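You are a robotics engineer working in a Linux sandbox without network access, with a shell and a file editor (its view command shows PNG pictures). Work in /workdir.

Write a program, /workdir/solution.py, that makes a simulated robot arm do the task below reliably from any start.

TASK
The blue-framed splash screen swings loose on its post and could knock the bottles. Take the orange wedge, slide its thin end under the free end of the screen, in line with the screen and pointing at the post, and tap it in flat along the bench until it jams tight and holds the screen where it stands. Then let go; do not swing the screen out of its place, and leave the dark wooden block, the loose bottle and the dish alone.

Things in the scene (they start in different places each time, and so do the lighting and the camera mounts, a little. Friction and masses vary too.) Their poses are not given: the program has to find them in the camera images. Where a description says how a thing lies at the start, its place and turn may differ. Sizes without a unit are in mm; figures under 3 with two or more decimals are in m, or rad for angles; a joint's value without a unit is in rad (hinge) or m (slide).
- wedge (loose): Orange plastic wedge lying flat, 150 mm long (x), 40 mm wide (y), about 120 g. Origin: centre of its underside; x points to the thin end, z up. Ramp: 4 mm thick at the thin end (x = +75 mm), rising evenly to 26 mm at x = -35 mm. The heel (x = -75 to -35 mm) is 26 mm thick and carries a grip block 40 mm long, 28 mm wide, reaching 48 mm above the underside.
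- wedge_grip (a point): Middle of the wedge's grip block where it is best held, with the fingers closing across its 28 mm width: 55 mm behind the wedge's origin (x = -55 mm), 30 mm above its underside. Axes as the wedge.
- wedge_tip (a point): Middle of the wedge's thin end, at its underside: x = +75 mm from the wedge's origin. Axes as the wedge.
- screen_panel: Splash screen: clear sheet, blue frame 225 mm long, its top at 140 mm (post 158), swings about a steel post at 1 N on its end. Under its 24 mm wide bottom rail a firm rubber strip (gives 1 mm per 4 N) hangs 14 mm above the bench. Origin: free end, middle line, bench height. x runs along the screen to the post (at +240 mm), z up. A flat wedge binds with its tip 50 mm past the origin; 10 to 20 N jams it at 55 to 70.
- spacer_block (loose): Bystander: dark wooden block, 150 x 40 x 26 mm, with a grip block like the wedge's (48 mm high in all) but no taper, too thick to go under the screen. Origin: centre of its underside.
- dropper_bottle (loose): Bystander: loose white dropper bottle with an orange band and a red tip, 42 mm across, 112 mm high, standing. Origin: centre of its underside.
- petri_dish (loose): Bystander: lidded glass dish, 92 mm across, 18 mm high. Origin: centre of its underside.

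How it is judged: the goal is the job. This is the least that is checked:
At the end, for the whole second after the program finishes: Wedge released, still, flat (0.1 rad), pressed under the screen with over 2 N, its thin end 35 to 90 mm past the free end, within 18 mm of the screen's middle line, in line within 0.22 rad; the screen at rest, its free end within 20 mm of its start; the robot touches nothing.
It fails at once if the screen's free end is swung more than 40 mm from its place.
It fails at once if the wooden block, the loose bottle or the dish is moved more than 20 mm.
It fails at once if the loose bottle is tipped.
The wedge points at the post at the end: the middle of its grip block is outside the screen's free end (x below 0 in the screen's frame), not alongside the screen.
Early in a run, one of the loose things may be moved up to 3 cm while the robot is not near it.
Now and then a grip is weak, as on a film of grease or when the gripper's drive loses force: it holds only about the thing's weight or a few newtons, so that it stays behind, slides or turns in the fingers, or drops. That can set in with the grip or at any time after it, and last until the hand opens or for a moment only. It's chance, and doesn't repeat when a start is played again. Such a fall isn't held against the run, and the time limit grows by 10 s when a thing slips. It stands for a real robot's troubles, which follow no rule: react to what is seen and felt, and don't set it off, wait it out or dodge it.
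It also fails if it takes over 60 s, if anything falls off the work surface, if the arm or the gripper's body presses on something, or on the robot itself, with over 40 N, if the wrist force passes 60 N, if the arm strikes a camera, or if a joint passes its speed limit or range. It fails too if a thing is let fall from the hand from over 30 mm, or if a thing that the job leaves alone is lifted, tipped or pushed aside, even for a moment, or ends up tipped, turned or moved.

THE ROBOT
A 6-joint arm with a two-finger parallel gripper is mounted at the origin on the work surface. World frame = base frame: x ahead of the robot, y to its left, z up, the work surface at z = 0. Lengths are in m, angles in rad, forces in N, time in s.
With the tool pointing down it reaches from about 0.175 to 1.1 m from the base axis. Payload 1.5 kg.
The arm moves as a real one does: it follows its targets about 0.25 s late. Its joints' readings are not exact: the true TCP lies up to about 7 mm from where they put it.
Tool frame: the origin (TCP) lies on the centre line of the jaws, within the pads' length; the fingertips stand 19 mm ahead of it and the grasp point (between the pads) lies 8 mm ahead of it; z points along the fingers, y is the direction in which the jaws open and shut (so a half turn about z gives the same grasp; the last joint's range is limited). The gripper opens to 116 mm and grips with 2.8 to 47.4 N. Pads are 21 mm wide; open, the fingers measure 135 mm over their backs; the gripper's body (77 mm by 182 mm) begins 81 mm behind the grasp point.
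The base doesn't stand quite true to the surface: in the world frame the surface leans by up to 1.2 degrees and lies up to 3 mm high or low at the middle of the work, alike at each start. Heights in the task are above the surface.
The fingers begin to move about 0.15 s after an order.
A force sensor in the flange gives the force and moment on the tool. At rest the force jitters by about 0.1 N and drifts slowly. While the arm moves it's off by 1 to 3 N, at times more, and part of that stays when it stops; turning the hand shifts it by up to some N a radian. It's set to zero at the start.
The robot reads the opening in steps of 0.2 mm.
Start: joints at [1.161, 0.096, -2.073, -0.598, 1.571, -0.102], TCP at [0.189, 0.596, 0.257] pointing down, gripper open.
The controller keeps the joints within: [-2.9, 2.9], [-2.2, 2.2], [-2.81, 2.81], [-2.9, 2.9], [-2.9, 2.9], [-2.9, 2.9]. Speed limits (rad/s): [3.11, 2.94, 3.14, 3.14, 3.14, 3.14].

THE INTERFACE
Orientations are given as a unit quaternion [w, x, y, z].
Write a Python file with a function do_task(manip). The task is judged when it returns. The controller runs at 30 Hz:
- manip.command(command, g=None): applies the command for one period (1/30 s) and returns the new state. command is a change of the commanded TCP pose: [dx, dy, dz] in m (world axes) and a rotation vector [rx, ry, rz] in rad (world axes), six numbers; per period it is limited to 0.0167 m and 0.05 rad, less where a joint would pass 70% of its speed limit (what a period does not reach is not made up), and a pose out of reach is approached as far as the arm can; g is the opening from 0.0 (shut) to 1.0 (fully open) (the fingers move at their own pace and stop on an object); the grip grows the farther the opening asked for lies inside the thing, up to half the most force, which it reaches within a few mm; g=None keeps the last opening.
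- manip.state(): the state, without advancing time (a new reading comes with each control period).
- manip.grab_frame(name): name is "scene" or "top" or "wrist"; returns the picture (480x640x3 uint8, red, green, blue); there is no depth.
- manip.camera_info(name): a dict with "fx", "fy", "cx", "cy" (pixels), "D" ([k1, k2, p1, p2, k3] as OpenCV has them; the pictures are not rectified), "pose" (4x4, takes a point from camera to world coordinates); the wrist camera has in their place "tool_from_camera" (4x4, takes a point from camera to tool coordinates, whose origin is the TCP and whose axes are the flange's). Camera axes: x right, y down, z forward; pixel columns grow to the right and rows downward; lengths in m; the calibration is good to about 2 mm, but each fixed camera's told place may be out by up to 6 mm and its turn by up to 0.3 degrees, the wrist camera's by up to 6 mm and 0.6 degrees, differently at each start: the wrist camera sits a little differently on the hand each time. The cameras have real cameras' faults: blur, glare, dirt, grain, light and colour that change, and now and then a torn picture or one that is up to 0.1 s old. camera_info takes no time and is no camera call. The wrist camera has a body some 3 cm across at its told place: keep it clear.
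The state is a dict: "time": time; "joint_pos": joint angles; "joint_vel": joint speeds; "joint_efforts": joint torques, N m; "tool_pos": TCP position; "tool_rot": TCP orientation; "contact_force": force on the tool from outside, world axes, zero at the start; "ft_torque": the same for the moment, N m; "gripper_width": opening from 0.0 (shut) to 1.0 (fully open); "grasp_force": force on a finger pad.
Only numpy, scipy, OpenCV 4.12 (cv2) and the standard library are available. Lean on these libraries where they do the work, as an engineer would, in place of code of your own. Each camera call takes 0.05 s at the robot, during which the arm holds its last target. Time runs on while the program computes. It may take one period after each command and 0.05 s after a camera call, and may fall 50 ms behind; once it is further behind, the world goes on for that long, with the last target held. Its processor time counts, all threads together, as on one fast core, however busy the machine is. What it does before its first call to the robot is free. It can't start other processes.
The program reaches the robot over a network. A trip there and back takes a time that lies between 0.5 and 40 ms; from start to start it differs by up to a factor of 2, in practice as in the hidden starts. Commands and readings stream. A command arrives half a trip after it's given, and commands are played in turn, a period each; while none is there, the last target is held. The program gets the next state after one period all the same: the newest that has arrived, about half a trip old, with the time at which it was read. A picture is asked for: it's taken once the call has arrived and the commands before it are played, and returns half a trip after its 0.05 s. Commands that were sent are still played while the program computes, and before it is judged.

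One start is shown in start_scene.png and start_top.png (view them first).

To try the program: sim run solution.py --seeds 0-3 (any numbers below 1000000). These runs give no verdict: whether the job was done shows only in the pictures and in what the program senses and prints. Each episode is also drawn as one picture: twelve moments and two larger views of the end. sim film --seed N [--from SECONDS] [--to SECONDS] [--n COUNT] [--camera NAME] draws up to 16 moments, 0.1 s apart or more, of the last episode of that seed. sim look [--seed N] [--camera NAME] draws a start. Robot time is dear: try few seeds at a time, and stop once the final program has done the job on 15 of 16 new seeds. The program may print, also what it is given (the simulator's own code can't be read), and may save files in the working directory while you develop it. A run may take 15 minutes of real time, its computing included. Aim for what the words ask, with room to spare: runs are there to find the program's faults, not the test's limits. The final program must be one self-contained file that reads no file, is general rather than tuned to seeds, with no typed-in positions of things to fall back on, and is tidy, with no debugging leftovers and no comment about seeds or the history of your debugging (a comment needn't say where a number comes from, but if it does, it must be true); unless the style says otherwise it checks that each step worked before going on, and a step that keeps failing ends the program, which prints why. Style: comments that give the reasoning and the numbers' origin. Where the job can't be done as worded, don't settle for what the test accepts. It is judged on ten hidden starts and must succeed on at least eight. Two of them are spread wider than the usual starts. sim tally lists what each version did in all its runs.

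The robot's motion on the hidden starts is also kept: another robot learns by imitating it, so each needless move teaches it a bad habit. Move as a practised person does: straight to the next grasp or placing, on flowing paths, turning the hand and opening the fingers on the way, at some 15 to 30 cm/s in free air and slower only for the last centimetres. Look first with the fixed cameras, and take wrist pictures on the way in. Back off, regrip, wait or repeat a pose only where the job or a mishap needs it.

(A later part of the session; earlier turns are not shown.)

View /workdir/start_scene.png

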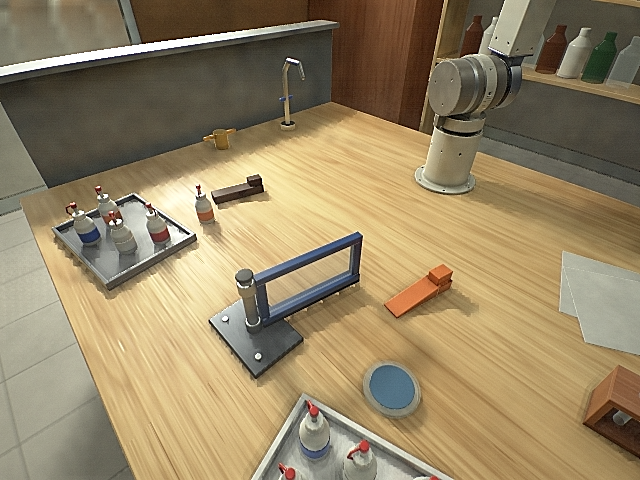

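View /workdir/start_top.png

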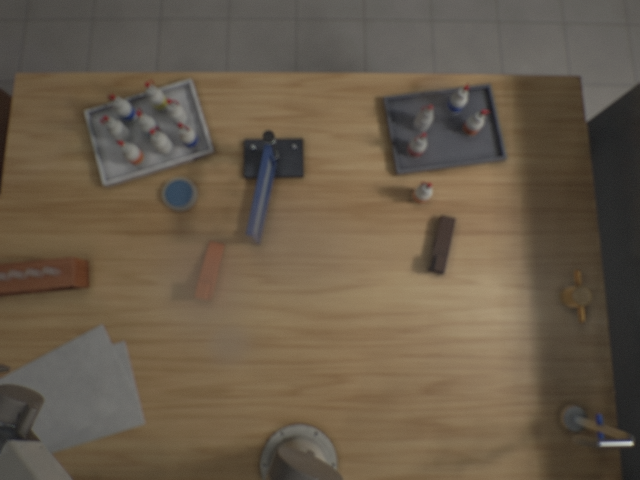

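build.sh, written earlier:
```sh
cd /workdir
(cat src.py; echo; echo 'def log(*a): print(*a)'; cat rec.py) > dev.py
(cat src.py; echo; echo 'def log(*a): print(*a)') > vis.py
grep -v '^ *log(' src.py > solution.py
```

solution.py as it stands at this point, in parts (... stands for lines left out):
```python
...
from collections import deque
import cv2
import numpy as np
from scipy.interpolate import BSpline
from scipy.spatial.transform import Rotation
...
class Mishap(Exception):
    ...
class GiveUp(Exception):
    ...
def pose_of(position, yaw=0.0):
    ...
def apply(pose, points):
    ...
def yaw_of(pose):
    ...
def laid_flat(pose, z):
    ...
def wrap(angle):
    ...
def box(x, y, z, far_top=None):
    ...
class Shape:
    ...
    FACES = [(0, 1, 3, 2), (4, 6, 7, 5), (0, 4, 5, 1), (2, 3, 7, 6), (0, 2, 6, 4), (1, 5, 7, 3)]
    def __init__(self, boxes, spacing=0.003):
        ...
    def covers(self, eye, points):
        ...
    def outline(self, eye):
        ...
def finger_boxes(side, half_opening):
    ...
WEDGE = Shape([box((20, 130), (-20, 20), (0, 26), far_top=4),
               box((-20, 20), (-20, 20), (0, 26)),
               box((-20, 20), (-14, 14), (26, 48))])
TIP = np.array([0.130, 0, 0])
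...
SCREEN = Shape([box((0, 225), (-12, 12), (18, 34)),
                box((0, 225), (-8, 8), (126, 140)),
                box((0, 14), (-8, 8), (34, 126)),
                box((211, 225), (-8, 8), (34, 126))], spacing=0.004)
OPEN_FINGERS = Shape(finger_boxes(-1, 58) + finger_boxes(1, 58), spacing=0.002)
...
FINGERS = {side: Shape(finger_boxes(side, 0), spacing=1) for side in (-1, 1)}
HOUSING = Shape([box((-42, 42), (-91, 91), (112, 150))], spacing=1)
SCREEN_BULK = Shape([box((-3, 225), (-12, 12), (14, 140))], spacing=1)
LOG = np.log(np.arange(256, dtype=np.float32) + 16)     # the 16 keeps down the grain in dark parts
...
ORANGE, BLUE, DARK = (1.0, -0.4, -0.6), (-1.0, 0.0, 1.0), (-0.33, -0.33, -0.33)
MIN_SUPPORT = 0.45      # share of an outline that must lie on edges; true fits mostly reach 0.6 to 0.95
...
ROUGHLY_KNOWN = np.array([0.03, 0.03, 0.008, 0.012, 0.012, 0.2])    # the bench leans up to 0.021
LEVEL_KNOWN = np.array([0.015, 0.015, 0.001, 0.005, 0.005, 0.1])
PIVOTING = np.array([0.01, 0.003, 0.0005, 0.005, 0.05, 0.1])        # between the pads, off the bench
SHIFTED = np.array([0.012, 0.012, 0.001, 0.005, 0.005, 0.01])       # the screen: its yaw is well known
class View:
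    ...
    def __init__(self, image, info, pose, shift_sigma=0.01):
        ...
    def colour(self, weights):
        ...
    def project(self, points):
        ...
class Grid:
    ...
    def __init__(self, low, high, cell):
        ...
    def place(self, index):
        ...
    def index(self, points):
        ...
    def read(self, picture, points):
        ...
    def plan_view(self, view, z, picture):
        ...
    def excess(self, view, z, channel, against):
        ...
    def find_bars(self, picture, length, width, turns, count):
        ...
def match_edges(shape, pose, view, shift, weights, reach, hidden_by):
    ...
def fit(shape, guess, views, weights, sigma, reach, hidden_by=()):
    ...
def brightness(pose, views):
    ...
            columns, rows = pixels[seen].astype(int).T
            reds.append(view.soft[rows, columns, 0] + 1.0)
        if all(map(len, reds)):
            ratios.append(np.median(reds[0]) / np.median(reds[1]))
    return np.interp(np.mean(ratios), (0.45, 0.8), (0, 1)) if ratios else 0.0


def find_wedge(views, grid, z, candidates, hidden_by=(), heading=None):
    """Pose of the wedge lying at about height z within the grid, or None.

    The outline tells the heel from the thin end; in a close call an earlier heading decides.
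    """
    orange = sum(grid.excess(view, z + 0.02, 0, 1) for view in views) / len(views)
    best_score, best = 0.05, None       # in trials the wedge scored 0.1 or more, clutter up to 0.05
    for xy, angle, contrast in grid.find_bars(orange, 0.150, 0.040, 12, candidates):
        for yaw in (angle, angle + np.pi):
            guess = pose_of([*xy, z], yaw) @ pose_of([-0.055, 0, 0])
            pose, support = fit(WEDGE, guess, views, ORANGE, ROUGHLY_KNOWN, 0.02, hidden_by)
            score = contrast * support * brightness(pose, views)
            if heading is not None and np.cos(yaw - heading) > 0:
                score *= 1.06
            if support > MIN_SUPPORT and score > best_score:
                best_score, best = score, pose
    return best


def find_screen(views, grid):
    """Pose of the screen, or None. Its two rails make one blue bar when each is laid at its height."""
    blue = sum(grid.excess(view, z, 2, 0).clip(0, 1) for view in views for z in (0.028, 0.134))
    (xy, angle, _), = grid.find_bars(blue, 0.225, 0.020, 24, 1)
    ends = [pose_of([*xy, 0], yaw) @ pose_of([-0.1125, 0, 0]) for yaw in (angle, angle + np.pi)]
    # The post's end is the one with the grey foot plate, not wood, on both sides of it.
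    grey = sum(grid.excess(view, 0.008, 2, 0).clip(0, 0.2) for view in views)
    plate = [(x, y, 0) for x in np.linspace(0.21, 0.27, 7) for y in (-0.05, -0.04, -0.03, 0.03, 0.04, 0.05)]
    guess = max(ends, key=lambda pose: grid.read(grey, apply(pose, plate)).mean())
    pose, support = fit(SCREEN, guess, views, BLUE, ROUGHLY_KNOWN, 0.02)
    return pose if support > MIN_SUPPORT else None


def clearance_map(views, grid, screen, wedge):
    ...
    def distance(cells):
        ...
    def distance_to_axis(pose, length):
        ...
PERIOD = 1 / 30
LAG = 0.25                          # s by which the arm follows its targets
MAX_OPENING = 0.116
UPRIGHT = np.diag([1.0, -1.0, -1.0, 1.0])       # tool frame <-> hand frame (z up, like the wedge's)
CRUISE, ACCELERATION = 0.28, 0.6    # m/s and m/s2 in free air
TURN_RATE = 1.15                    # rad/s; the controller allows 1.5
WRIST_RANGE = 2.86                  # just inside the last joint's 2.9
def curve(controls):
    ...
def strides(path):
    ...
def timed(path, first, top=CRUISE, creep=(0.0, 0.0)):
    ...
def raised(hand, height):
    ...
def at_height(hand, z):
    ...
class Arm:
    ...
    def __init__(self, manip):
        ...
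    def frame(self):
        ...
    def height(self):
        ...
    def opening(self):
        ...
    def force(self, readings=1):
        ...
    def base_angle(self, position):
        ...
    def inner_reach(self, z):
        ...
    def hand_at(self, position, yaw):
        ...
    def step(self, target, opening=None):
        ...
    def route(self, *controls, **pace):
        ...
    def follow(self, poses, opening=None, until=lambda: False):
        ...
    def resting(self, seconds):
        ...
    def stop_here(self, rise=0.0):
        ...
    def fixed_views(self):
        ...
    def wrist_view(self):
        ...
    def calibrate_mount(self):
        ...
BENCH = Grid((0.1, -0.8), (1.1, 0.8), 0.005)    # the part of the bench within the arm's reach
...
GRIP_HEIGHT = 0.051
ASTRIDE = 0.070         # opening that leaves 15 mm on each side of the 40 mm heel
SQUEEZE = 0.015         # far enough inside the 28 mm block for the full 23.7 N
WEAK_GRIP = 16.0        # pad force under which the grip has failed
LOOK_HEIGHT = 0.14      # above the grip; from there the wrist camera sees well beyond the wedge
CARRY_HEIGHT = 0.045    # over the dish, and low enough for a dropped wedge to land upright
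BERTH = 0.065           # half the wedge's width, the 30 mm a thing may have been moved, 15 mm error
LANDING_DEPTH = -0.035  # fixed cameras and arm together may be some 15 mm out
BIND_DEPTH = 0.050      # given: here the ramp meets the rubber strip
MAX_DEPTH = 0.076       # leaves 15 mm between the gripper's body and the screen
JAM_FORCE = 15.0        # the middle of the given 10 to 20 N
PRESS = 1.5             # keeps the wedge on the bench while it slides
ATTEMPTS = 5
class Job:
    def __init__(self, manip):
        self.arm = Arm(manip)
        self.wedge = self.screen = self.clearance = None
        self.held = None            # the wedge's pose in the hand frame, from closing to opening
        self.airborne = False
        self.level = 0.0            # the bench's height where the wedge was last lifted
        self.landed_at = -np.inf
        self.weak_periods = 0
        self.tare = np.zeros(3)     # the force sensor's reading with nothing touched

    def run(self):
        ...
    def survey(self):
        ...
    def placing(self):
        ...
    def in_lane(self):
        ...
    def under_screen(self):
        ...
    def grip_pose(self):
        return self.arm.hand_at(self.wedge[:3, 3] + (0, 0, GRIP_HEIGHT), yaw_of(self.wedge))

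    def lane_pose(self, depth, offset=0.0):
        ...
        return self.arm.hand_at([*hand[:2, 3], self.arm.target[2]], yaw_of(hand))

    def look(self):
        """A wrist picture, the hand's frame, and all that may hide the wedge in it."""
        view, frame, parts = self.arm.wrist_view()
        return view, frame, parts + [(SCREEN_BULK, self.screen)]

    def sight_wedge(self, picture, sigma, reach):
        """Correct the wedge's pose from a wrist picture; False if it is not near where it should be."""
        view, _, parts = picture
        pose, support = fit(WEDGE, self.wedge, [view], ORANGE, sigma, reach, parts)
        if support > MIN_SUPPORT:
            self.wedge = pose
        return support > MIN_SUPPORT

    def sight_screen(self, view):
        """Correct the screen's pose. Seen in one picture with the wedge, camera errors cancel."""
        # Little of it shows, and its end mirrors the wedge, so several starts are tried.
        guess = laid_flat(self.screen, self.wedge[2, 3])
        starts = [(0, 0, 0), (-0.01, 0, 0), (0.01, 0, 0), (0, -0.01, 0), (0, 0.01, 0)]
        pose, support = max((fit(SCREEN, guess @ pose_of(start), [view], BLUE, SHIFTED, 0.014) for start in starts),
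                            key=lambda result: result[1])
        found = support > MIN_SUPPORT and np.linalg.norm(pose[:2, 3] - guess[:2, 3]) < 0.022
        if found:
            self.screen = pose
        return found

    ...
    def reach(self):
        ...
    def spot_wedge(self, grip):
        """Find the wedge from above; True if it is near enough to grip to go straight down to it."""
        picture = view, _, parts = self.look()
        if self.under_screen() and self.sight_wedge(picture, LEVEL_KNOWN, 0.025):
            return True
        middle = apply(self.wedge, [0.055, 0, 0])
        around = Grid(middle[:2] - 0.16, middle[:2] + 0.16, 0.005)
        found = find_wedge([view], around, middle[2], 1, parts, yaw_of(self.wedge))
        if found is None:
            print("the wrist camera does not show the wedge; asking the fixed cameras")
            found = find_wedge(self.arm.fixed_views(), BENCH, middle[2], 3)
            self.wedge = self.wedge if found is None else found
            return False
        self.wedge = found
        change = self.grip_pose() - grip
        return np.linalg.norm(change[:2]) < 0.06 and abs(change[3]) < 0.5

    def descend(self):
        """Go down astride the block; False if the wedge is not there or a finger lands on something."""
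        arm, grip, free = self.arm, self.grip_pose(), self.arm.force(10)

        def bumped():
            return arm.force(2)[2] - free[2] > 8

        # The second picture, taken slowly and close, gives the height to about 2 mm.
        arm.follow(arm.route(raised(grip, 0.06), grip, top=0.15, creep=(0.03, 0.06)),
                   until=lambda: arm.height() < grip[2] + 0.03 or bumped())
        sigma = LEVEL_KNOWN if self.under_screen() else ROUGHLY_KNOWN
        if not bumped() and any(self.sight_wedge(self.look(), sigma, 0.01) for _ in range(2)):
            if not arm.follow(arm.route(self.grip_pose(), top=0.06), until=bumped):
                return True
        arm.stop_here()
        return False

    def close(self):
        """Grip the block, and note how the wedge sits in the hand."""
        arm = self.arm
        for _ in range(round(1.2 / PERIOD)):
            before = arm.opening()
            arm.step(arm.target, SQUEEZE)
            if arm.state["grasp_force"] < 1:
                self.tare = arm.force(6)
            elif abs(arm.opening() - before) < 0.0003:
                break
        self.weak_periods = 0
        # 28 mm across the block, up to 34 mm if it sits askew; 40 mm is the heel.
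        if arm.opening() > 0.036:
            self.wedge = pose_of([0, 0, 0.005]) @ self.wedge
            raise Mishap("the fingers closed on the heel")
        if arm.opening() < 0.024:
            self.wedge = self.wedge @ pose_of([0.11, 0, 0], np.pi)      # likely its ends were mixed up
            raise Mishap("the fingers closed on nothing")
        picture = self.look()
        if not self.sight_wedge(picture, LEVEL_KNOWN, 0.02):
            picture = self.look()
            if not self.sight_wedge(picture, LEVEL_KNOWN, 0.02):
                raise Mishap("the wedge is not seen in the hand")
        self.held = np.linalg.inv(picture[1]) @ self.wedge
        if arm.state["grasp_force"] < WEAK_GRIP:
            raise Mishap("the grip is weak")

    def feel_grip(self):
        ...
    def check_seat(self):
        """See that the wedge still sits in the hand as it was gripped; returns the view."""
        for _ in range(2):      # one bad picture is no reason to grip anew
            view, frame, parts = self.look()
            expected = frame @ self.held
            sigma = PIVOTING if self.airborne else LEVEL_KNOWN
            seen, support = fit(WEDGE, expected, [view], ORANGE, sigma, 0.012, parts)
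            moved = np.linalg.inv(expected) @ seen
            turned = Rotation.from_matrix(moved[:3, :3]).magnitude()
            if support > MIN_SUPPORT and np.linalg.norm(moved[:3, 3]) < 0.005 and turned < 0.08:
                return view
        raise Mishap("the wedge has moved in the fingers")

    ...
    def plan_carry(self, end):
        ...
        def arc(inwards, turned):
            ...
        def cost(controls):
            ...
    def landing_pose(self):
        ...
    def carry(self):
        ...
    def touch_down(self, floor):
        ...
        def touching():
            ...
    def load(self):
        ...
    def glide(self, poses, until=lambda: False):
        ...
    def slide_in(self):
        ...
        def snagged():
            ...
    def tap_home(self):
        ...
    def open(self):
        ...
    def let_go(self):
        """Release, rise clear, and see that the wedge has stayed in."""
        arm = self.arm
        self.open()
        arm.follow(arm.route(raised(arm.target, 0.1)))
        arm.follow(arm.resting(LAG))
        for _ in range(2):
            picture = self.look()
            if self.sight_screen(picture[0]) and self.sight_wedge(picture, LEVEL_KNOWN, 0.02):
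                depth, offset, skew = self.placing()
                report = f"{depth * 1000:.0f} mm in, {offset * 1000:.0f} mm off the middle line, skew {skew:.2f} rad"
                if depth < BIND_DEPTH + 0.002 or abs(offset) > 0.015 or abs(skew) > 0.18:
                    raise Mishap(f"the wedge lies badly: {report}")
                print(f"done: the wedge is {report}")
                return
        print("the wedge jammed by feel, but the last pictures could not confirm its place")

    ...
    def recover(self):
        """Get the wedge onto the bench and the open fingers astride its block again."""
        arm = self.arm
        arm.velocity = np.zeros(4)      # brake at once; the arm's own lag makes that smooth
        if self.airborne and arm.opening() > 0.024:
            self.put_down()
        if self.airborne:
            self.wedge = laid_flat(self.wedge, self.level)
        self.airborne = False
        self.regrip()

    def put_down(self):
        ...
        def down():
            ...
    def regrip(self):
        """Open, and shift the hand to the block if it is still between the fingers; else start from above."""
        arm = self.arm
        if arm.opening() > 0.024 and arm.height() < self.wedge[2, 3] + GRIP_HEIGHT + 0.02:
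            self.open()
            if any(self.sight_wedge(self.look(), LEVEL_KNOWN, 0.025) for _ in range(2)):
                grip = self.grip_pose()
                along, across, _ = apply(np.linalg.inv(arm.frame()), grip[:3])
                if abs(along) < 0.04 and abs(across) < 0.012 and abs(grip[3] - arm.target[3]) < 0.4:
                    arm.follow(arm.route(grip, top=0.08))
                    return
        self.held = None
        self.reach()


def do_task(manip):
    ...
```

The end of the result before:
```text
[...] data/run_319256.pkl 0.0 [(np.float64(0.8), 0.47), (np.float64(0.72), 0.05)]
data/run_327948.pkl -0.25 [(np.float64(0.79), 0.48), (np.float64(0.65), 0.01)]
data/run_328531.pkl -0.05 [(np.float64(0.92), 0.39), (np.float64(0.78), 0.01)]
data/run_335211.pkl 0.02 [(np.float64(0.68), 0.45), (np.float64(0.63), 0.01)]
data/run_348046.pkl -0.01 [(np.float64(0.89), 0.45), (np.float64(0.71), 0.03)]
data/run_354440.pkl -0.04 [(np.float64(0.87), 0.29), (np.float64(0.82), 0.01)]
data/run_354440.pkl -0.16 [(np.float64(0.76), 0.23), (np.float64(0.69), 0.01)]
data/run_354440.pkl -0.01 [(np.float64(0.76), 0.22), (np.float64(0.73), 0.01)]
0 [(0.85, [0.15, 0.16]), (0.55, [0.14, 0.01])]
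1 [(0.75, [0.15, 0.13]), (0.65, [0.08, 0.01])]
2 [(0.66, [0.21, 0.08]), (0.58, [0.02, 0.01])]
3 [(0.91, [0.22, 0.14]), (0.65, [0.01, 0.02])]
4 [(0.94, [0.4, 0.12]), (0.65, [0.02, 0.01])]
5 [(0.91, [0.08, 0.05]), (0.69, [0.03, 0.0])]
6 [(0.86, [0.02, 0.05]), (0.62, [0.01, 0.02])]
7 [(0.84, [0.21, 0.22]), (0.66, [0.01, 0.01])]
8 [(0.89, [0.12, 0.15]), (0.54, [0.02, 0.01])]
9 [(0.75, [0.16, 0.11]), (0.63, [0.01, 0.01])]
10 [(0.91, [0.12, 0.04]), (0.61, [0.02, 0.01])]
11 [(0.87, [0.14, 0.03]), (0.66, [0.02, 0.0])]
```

```bash
cd /workdir; python3 - <<'E'
s=open('src.py').read()
def R(a,b):
    global s
    assert s.count(a)==1,(s.count(a),a); s=s.replace(a,b)
a=s.index("def find_wedge("); b=s.index("def find_screen(")
s=s[:a]+'''def block_edge(pose, views):
    """0 to 1: how clear a step in shade there is where pose puts the grip block's front face.

    The outline looks much alike end for end, but the plain ramp has no such step.
    """
    points = np.array([(x, y, 0.048) for y in np.linspace(-0.009, 0.009, 5) for x in np.arange(0.008, 0.04, 0.001)])
    steps = []
    for view in views:
        pixels = np.float32(view.project(apply(pose, points))[0].reshape(5, -1, 2))
        lines = cv2.remap(view.colour(DARK), pixels, None, cv2.INTER_LINEAR, borderMode=cv2.BORDER_REPLICATE)
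        steps.append(np.median(np.abs(lines[:, 3:] - lines[:, :-3]), axis=0).max())
    return min(1.0, np.mean(steps) / 0.15)


def find_wedge(views, grid, z, candidates, hidden_by=()):
    """Pose of the wedge lying at about height z within the grid, or None."""
    orange = sum(grid.excess(view, z + 0.02, 0, 1) for view in views) / len(views)
    best_score, best = 0.0, None
    for xy, angle, contrast in grid.find_bars(orange, 0.150, 0.040, 12, candidates):
        for yaw in (angle, angle + np.pi):
            guess = pose_of([*xy, z], yaw) @ pose_of([-0.055, 0, 0])
            pose, support = fit(WEDGE, guess, views, ORANGE, ROUGHLY_KNOWN, 0.02, hidden_by)
            likeness = contrast * support * brightness(pose, views)
            score = likeness * (1 + 0.4 * block_edge(pose, views))
            log('    cand', xy, round(yaw, 2), round(contrast, 3), round(support, 2), round(likeness, 3), round(score, 3))
            # In trials the wedge's likeness was 0.1 or more, that of clutter up to about 0.05.
            if support > MIN_SUPPORT and likeness > 0.05 and score > best_score:
                best_score, best = score, pose
    return best


'''+s[b:]
R("1, parts, yaw_of(self.wedge))","1, parts)")
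R("            self.wedge = self.wedge @ pose_of([0.11, 0, 0], np.pi)      # likely its ends were mixed up\n","")
R("np.linalg.norm(change[:2]) < 0.06","np.linalg.norm(change[:2]) < 0.09")
R('''        sigma = LEVEL_KNOWN if self.under_screen() else ROUGHLY_KNOWN
        if not bumped() and any(self.sight_wedge(self.look(), sigma, 0.01) for _ in range(2)):
''','''        level = self.wedge[2, 3]
        if not bumped() and self.sight_wedge(0.01):
            # A stale picture, from when the hand was higher, can only make the wedge seem too low.
            self.wedge[2, 3] = max(self.wedge[2, 3], level - 0.003)
''')
R("        # The second picture, taken slowly and close, gives the height to about 2 mm.\n","        # A second picture, taken slowly and close, gives the height.\n")
a=s.index("    def sight_wedge("); b=s.index("    def sight_screen(")
s=s[:a]+'''    def sight_wedge(self, reach):
        """Correct the wedge's pose by the wrist camera; False if it is not near where it should be."""
        # Its height shows in its length, so it cannot be told while the screen hides the thin end.
        sigma = LEVEL_KNOWN if self.under_screen() else ROUGHLY_KNOWN
        for _ in range(2):      # a single picture may be spoilt
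            view, _, parts = self.look()
            pose, support = fit(WEDGE, self.wedge, [view], ORANGE, sigma, reach, parts)
            if support > MIN_SUPPORT:
                self.wedge = pose
                return True
        return False

'''+s[b:]
R('''        picture = view, _, parts = self.look()
        if self.under_screen() and self.sight_wedge(picture, LEVEL_KNOWN, 0.025):
            return True
''','''        if self.under_screen() and self.sight_wedge(0.025):
            return True
        view, _, parts = self.look()
''')
R('''        picture = self.look()
        if not self.sight_wedge(picture, LEVEL_KNOWN, 0.02):
            picture = self.look()
            if not self.sight_wedge(picture, LEVEL_KNOWN, 0.02):
                raise Mishap("the wedge is not seen in the hand")
        self.held = np.linalg.inv(picture[1]) @ self.wedge
''','''        if not self.sight_wedge(0.02):
            raise Mishap("the wedge is not seen in the hand")
        self.held = np.linalg.inv(arm.frame()) @ self.wedge
''')
R('''        for _ in range(2):
            picture = self.look()
            if self.sight_screen(picture[0]) and self.sight_wedge(picture, LEVEL_KNOWN, 0.02):
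                depth, offset, skew = self.placing()
                report = f"{depth * 1000:.0f} mm in, {offset * 1000:.0f} mm off the middle line, skew {skew:.2f} rad"
                if depth < BIND_DEPTH + 0.002 or abs(offset) > 0.015 or abs(skew) > 0.18:
                    raise Mishap(f"the wedge lies badly: {report}")
                print(f"done: the wedge is {report}")
                return
        print("the wedge jammed by feel, but the last pictures could not confirm its place")
''','''        before = self.screen[:2, 3]
        if not (any(self.sight_screen(self.look()[0]) for _ in range(2)) and self.sight_wedge(0.02)):
            print("the wedge jammed by feel, but the last pictures could not confirm its place")
            return
        depth, offset, skew = self.placing()
        report = f"{depth * 1000:.0f} mm in, {offset * 1000:.1f} mm off the middle line, skew {skew:.2f} rad"
        if depth < BIND_DEPTH + 0.002 or abs(offset) > 0.015 or abs(skew) > 0.18:
            raise Mishap(f"the wedge lies badly: {report}")
        print(f"done: the wedge is {report}; the screen's end has moved "
              f"{np.linalg.norm(self.screen[:2, 3] - before) * 1000:.0f} mm since it was last seen")
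''')
R("if any(self.sight_wedge(self.look(), LEVEL_KNOWN, 0.025) for _ in range(2)):","if self.sight_wedge(0.025):")
R('''            self.wedge = pose_of([0, 0, 0.005]) @ self.wedge
            raise Mishap("the fingers closed on the heel")''','''            self.grip_height += 0.003
            raise Mishap("the fingers closed on the heel")''')
R("self.wedge[:3, 3] + (0, 0, GRIP_HEIGHT)","self.wedge[:3, 3] + (0, 0, self.grip_height)")
R("        self.airborne = False\n        self.level","        self.grip_height = GRIP_HEIGHT      # goes up if the fingers catch the heel\n        self.airborne = False\n        self.level")
R("            self.wedge = laid_flat(self.wedge, self.level)\n","            self.wedge = laid_flat(self.wedge, self.level)\n")
open('src.py','w').write(s)
E
sh build.sh; sed -n '/^# -* the job/,$p' solution.py; awk 'length>120' solution.py; python3 -m pyflakes solution.py
```

```text
# ---------------------------------------------------------------- the job
# "Depth" is how far the wedge's thin end lies past the screen's free end.

BENCH = Grid((0.1, -0.8), (1.1, 0.8), 0.005)    # the part of the bench within the arm's reach
# TCP above the wedge's underside: the fingertips, 19 mm lower, clear the 26 mm heel by 6 mm and
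# hold the upper 16 mm of the grip block.
GRIP_HEIGHT = 0.051
ASTRIDE = 0.070         # opening that leaves 15 mm on each side of the 40 mm heel
SQUEEZE = 0.015         # far enough inside the 28 mm block for the full 23.7 N
WEAK_GRIP = 16.0        # pad force under which the grip has failed
LOOK_HEIGHT = 0.14      # above the grip; from there the wrist camera sees well beyond the wedge
CARRY_HEIGHT = 0.045    # over the dish, and low enough for a dropped wedge to land upright
BERTH = 0.065           # half the wedge's width, the 30 mm a thing may have been moved, 15 mm error
LANDING_DEPTH = -0.035  # fixed cameras and arm together may be some 15 mm out
BIND_DEPTH = 0.050      # given: here the ramp meets the rubber strip
MAX_DEPTH = 0.076       # leaves 15 mm between the gripper's body and the screen
JAM_FORCE = 15.0        # the middle of the given 10 to 20 N
PRESS = 1.5             # keeps the wedge on the bench while it slides
ATTEMPTS = 5


class Job:
    def __init__(self, manip):
        self.arm = Arm(manip)
        self.wedge = self.screen = self.clearance = None
        self.held = None            # the wedge's pose in the hand frame, from closing to opening
        self.grip_height = GRIP_HEIGHT      # goes up if the fingers catch the heel
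        self.airborne = False
        self.level = 0.0            # the bench's height where the wedge was last lifted
        self.landed_at = -np.inf
        self.weak_periods = 0
        self.tare = np.zeros(3)     # the force sensor's reading with nothing touched

    def run(self):
        self.survey()
        self.reach()
        for _ in range(ATTEMPTS):
            try:
                self.close()
                if not self.in_lane():
                    self.carry()
                self.slide_in()
                self.tap_home()
                self.let_go()
                return
            except Mishap as mishap:
                print(f"{self.arm.state['time']:.1f} s: {mishap}; gripping anew")
                self.recover()
        raise GiveUp(f"the wedge was not jammed after {ATTEMPTS} grips")

    # ---- where things are

    def survey(self):
        self.arm.calibrate_mount()
        for _ in range(3):      # a single picture may be spoilt
            views = self.arm.fixed_views()
            self.wedge, self.screen = find_wedge(views, BENCH, 0.0, 3), find_screen(views, BENCH)
            if self.wedge is not None and self.screen is not None:
                self.clearance = clearance_map(views, BENCH, self.screen, self.wedge)
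                return
        raise GiveUp(f"the fixed cameras do not show the {'wedge' if self.wedge is None else 'screen'}")

    def placing(self):
        """Depth of the wedge, its thin end's offset from the screen's middle line, and its skew."""
        relative = np.linalg.inv(self.screen) @ self.wedge
        depth, offset, _ = apply(relative, TIP)
        return depth, offset, yaw_of(relative)

    def in_lane(self):
        """Whether the wedge lies so nearly in front of the screen that it can be slid into line."""
        depth, offset, skew = self.placing()
        return depth > -0.08 and abs(offset) < 0.07 and abs(skew) < 0.5

    def under_screen(self):
        return self.in_lane() and self.placing()[0] > 0

    def grip_pose(self):
        return self.arm.hand_at(self.wedge[:3, 3] + (0, 0, self.grip_height), yaw_of(self.wedge))

    def lane_pose(self, depth, offset=0.0):
        """The hand pose, at its present height, that holds the wedge in line at this depth."""
        wedge = laid_flat(self.screen, 0) @ pose_of([depth - TIP[0], offset, 0])
        hand = wedge @ np.linalg.inv(laid_flat(self.held, 0))
        return self.arm.hand_at([*hand[:2, 3], self.arm.target[2]], yaw_of(hand))

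    def look(self):
        """A wrist picture, the hand's frame, and all that may hide the wedge in it."""
        view, frame, parts = self.arm.wrist_view()
        return view, frame, parts + [(SCREEN_BULK, self.screen)]

    def sight_wedge(self, reach):
        """Correct the wedge's pose by the wrist camera; False if it is not near where it should be."""
        # Its height shows in its length, so it cannot be told while the screen hides the thin end.
        sigma = LEVEL_KNOWN if self.under_screen() else ROUGHLY_KNOWN
        for _ in range(2):      # a single picture may be spoilt
            view, _, parts = self.look()
            pose, support = fit(WEDGE, self.wedge, [view], ORANGE, sigma, reach, parts)
            if support > MIN_SUPPORT:
                self.wedge = pose
                return True
        return False

    def sight_screen(self, view):
        """Correct the screen's pose. Seen in one picture with the wedge, camera errors cancel."""
        # Little of it shows, and its end mirrors the wedge, so several starts are tried.
        guess = laid_flat(self.screen, self.wedge[2, 3])
        starts = [(0, 0, 0), (-0.01, 0, 0), (0.01, 0, 0), (0, -0.01, 0), (0, 0.01, 0)]
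        pose, support = max((fit(SCREEN, guess @ pose_of(start), [view], BLUE, SHIFTED, 0.014) for start in starts),
                            key=lambda result: result[1])
        found = support > MIN_SUPPORT and np.linalg.norm(pose[:2, 3] - guess[:2, 3]) < 0.022
        if found:
            self.screen = pose
        return found

    # ---- taking the wedge

    def reach(self):
        """Bring the open fingers astride the grip block, from wherever the hand is."""
        arm = self.arm
        for _ in range(4):
            grip = self.grip_pose()
            if arm.target[2] > grip[2] + LOOK_HEIGHT + 0.03:
                # Swoop in; the picture is due once the path runs straight down.
                arm.follow(arm.route(raised(grip, 0.19), raised(grip, 0.05), grip, creep=(0.1, 0.12)),
                           ASTRIDE, until=lambda: arm.target[2] < grip[2] + 0.085)
            else:
                above = raised(grip, LOOK_HEIGHT)
                arm.follow(arm.route(at_height(arm.target, above[2]), above), ASTRIDE)
                arm.follow(arm.resting(LAG))
            if self.spot_wedge(grip) and self.descend():
                return
        raise GiveUp("the fingers could not be brought to the wedge's grip block")

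    def spot_wedge(self, grip):
        """Find the wedge from above; True if it is near enough to grip to go straight down to it."""
        if self.under_screen() and self.sight_wedge(0.025):
            return True
        view, _, parts = self.look()
        middle = apply(self.wedge, [0.055, 0, 0])
        around = Grid(middle[:2] - 0.16, middle[:2] + 0.16, 0.005)
        found = find_wedge([view], around, middle[2], 1, parts)
        if found is None:
            print("the wrist camera does not show the wedge; asking the fixed cameras")
            found = find_wedge(self.arm.fixed_views(), BENCH, middle[2], 3)
            self.wedge = self.wedge if found is None else found
            return False
        self.wedge = found
        change = self.grip_pose() - grip
        return np.linalg.norm(change[:2]) < 0.09 and abs(change[3]) < 0.5

    def descend(self):
        """Go down astride the block; False if the wedge is not there or a finger lands on something."""
        arm, grip, free = self.arm, self.grip_pose(), self.arm.force(10)

        def bumped():
            return arm.force(2)[2] - free[2] > 8

        # A second picture, taken slowly and close, gives the height.
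        arm.follow(arm.route(raised(grip, 0.06), grip, top=0.15, creep=(0.03, 0.06)),
                   until=lambda: arm.height() < grip[2] + 0.03 or bumped())
        level = self.wedge[2, 3]
        if not bumped() and self.sight_wedge(0.01):
            # A stale picture, from when the hand was higher, can only make the wedge seem too low.
            self.wedge[2, 3] = max(self.wedge[2, 3], level - 0.003)
            if not arm.follow(arm.route(self.grip_pose(), top=0.06), until=bumped):
                return True
        arm.stop_here()
        return False

    def close(self):
        """Grip the block, and note how the wedge sits in the hand."""
        arm = self.arm
        for _ in range(round(1.2 / PERIOD)):
            before = arm.opening()
            arm.step(arm.target, SQUEEZE)
            if arm.state["grasp_force"] < 1:
                self.tare = arm.force(6)
            elif abs(arm.opening() - before) < 0.0003:
                break
        self.weak_periods = 0
        # 28 mm across the block, up to 34 mm if it sits askew; 40 mm is the heel.
        if arm.opening() > 0.036:
            self.grip_height += 0.003
            raise Mishap("the fingers closed on the heel")
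        if arm.opening() < 0.024:
            raise Mishap("the fingers closed on nothing")
        if not self.sight_wedge(0.02):
            raise Mishap("the wedge is not seen in the hand")
        self.held = np.linalg.inv(arm.frame()) @ self.wedge
        if arm.state["grasp_force"] < WEAK_GRIP:
            raise Mishap("the grip is weak")

    def feel_grip(self):
        """Called each period while holding: follow the wedge, and notice a drop or a failing grip."""
        if self.arm.opening() < 0.024:
            raise Mishap("the wedge slipped out of the fingers")
        self.wedge = self.arm.frame() @ self.held
        self.weak_periods = self.weak_periods + 1 if self.arm.state["grasp_force"] < WEAK_GRIP else 0
        if self.weak_periods > 4:
            raise Mishap("the grip has weakened")

    def check_seat(self):
        """See that the wedge still sits in the hand as it was gripped; returns the view."""
        for _ in range(2):      # one bad picture is no reason to grip anew
            view, frame, parts = self.look()
            expected = frame @ self.held
            sigma = PIVOTING if self.airborne else LEVEL_KNOWN
            seen, support = fit(WEDGE, expected, [view], ORANGE, sigma, 0.012, parts)
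            moved = np.linalg.inv(expected) @ seen
            turned = Rotation.from_matrix(moved[:3, :3]).magnitude()
            if support > MIN_SUPPORT and np.linalg.norm(moved[:3, 3]) < 0.005 and turned < 0.08:
                return view
        raise Mishap("the wedge has moved in the fingers")

    # ---- carrying it

    def plan_carry(self, end):
        """Controls of the shortest of a few arcs to end that gives everything a wide berth."""
        start = self.arm.target
        lifted, over = raised(start, CARRY_HEIGHT), at_height(end, start[2] + CARRY_HEIGHT)
        spine = apply(self.held, np.linspace((0, 0, 0), TIP, 6))[:, :2] @ (1, 1j)

        def arc(inwards, turned):
            """Bulging towards the base by inwards, with this share of the turn done half-way."""
            via = (lifted + over) / 2
            via[:2] *= 1 - inwards / np.hypot(*via[:2])
            via[3] = start[3] + turned * (end[3] - start[3])
            return [lifted, via, over, end]

        def cost(controls):
            path = curve([start, *controls])
            swept = (path[:, :2] @ (1, 1j))[:, None] + np.exp(1j * path[:, 3:]) * spine
            room = BENCH.read(self.clearance, np.stack([swept.real, swept.imag], axis=-1))
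            out_of_reach = (self.arm.inner_reach(path[:, 2]) - np.hypot(path[:, 0], path[:, 1])).clip(0)
            intrusion = (BERTH - room.min(axis=1)).clip(0) + 2 * out_of_reach
            length = np.linalg.norm(np.diff(path[:, :3], axis=0), axis=1).sum()
            return length + strides(path) @ (1 + 150 * (intrusion[1:] / BERTH) ** 2)

        arcs = [arc(inwards, turned) for inwards in (0, -0.03, 0.04, 0.08, 0.12, 0.17)
                for turned in (0.5, 0.25, 0.75, 0, 1)]
        return min(arcs, key=cost)

    def landing_pose(self):
        """Where to set the wedge down: in front of the screen, if the arm can fold that far.

        With the screen too close to the base it goes down beside the free end, on the side it
        comes from, 20 mm clear; up to a depth of 30 mm the ramp still passes under sideways.
        """
        side = np.sign(apply(np.linalg.inv(self.screen), self.wedge[:3, 3])[1])
        for depth in np.arange(LANDING_DEPTH, 0.031, 0.005):
            hand = self.lane_pose(depth, 0.0 if depth < -0.019 else 0.052 * side)
            if np.hypot(*hand[:2]) > self.arm.inner_reach(hand[2]):
                return hand
        self.open()
        raise GiveUp("the screen's free end is too close to the base for the arm to reach in front of it")

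    def carry(self):
        """Take the wedge to the front of the screen and set it down there."""
        arm = self.arm
        start, landing = arm.target, self.landing_pose()
        # The bench may be higher there by its lean of up to 0.021; below that, feel for it.
        lean = 0.021 * np.linalg.norm(landing[:2] - start[:2]) + 0.002
        poses = arm.route(*self.plan_carry(raised(landing, lean)))
        self.airborne, self.level = True, self.wedge[2, 3]
        # Look at the wedge once it is off the bench, and again before it comes down.
        looks = (round(0.7 / PERIOD), len(poses) - round(0.45 / PERIOD))
        for period, pose in enumerate(poses):
            arm.step(pose)
            self.feel_grip()
            if period in looks:
                self.check_seat()
        self.tare = arm.force(10)
        self.touch_down(landing[2] - lean - 0.008)
        # A wedge that pointed at the base, beyond the last joint's range, was gripped askew on
        # the pads' edges. That would not stand the push, and here the hand can square up to it.
        if abs(yaw_of(self.held)) > 0.06:
            self.regrip()
            self.close()

    def touch_down(self, floor):
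        arm = self.arm

        def touching():
            self.feel_grip()
            return arm.force()[2] - self.tare[2] > 3.5

        # Slowly, for the lagging arm is stiff (5 N/mm and more) and stops some 2 mm late.
        if not arm.follow(arm.route(at_height(arm.target, floor), top=0.016), until=touching):
            raise Mishap("the wedge did not meet the bench")
        arm.stop_here(0.0005)
        self.airborne, self.landed_at = False, arm.state["time"]

    # ---- driving it in

    def load(self):
        """The force with which the wedge resists being pushed towards the post."""
        return -(self.arm.force(3) - self.tare) @ self.screen[:3, 0]

    def glide(self, poses, until=lambda: False):
        """Follow the poses along the bench, the height yielding so as to keep a light pressure."""
        arm = self.arm
        level = arm.target[2]
        for pose in poses:
            # 0.012 mm per N and period is slow enough to be steady with 5 N/mm and the arm's lag.
            rise = 1.2e-5 * np.clip(arm.force(3)[2] - self.tare[2] - PRESS, -8, 8)
            if arm.state["time"] < self.landed_at + 1.5 * LAG:
                rise = 0.0      # the force of the landing is still dying away
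            elif self.load() > 2.5:
                # Pushing bends the arm down into the bench, by some 0.15 mm for each mm (from logs).
                rise += 0.15 * max(0, (pose - arm.target)[:2] @ self.screen[:2, 0])
            arm.step(at_height(pose, np.clip(arm.target[2] + rise, level - 0.002, level + 0.004)))
            self.feel_grip()
            if until():
                return True
        return False

    def slide_in(self):
        """Slide the wedge, centred, to where it begins to bind. Up to there it is free to steer."""
        arm = self.arm
        depth, offset, skew = self.placing()
        if depth > 0.04:
            if abs(offset) < 0.008 and abs(skew) < 0.1:
                return
            # Straightening it under the strip would drag the screen along: draw it back first.
            back = np.r_[-(depth - 0.02) * self.wedge[:2, 0], 0, 0]
            self.glide(arm.route(arm.target + back, top=0.06))

        def snagged():
            if self.load() > 9 and self.placing()[0] < 0.035:
                arm.stop_here()
                self.glide(arm.route(self.lane_pose(LANDING_DEPTH), top=0.06))
                raise Mishap("the wedge snagged on its way under the screen")

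        # The screen's foot comes into the wrist picture once the thin end is under it.
        self.glide(arm.route(self.lane_pose(np.clip(depth, LANDING_DEPTH, 0.02)), self.lane_pose(0.028), top=0.08),
                   until=snagged)
        self.glide(arm.resting(LAG), until=lambda: self.placing()[0] > 0.016)
        if not any(self.sight_screen(self.check_seat()) for _ in range(2)):
            print("the wrist camera does not show the screen's end; going by the fixed cameras")
        self.glide(arm.route(self.lane_pose(BIND_DEPTH - 0.018), self.lane_pose(BIND_DEPTH), top=0.05),
                   until=lambda: self.load() > 5)

    def tap_home(self):
        """Short strokes, each with a pause in which the force settles and can be trusted."""
        arm = self.arm
        for _ in range(14):
            # 5 mm add about 4 N; smaller strokes near the end keep the last one under 20 N.
            length = 0.005 if self.load() < 10 else 0.003
            stroke = np.r_[length * self.screen[:2, 0], 0, 0]
            self.glide([arm.target + stroke * min(1, k / 2) for k in range(1, 11)], until=lambda: self.load() > 25)
            self.check_seat()
            # A hand that sits forward on the block is that much nearer the screen.
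            depth, load = self.placing()[0] - min(0, self.held[0, 3]), self.load()
            # On slippery surfaces the full force is never needed: the strip is 5 mm deep in by then.
            if load > JAM_FORCE - 1 or (depth > MAX_DEPTH - 0.003 and load > 5):
                print(f"jammed with {load:.0f} N")
                return
            if depth > MAX_DEPTH - 0.003:
                break
        raise Mishap("the wedge does not jam")

    def open(self):
        arm = self.arm
        self.held = None
        arm.stop_here()     # or the arm, bent by its push, would spring forward
        arm.follow(arm.resting(0.8), ASTRIDE, until=lambda: arm.opening() > 0.048)

    def let_go(self):
        """Release, rise clear, and see that the wedge has stayed in."""
        arm = self.arm
        self.open()
        arm.follow(arm.route(raised(arm.target, 0.1)))
        arm.follow(arm.resting(LAG))
        before = self.screen[:2, 3]
        if not (any(self.sight_screen(self.look()[0]) for _ in range(2)) and self.sight_wedge(0.02)):
            print("the wedge jammed by feel, but the last pictures could not confirm its place")
            return
        depth, offset, skew = self.placing()
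        report = f"{depth * 1000:.0f} mm in, {offset * 1000:.1f} mm off the middle line, skew {skew:.2f} rad"
        if depth < BIND_DEPTH + 0.002 or abs(offset) > 0.015 or abs(skew) > 0.18:
            raise Mishap(f"the wedge lies badly: {report}")
        print(f"done: the wedge is {report}; the screen's end has moved "
              f"{np.linalg.norm(self.screen[:2, 3] - before) * 1000:.0f} mm since it was last seen")

    # ---- mishaps

    def recover(self):
        """Get the wedge onto the bench and the open fingers astride its block again."""
        arm = self.arm
        arm.velocity = np.zeros(4)      # brake at once; the arm's own lag makes that smooth
        if self.airborne and arm.opening() > 0.024:
            self.put_down()
        if self.airborne:
            self.wedge = laid_flat(self.wedge, self.level)
        self.airborne = False
        self.regrip()

    def put_down(self):
        """Lower a wedge that hangs badly, so that it does not fall when the fingers open."""
        arm = self.arm
        self.tare = arm.force(10)

        def down():
            if arm.opening() < 0.024:
                return True
            self.wedge = arm.frame() @ self.held
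            return arm.force(2)[2] - self.tare[2] > 8       # enough to turn a drooping wedge level

        # It may hang up to 16 mm lower than it was gripped, and the bench may lie 10 mm lower here.
        z = self.level + GRIP_HEIGHT
        if not arm.follow(arm.route(at_height(arm.target, min(arm.target[2], z + 0.024))), until=down):
            arm.follow(arm.route(at_height(arm.target, z - 0.014), top=0.022), until=down)
        arm.stop_here()

    def regrip(self):
        """Open, and shift the hand to the block if it is still between the fingers; else start from above."""
        arm = self.arm
        if arm.opening() > 0.024 and arm.height() < self.wedge[2, 3] + GRIP_HEIGHT + 0.02:
            self.open()
            if self.sight_wedge(0.025):
                grip = self.grip_pose()
                along, across, _ = apply(np.linalg.inv(arm.frame()), grip[:3])
                if abs(along) < 0.04 and abs(across) < 0.012 and abs(grip[3] - arm.target[3]) < 0.4:
                    arm.follow(arm.route(grip, top=0.08))
                    return
        self.held = None
        self.reach()


def do_task(manip):
    try:
        Job(manip).run()
    except GiveUp as reason:
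        print(f"giving up: {reason}")
```

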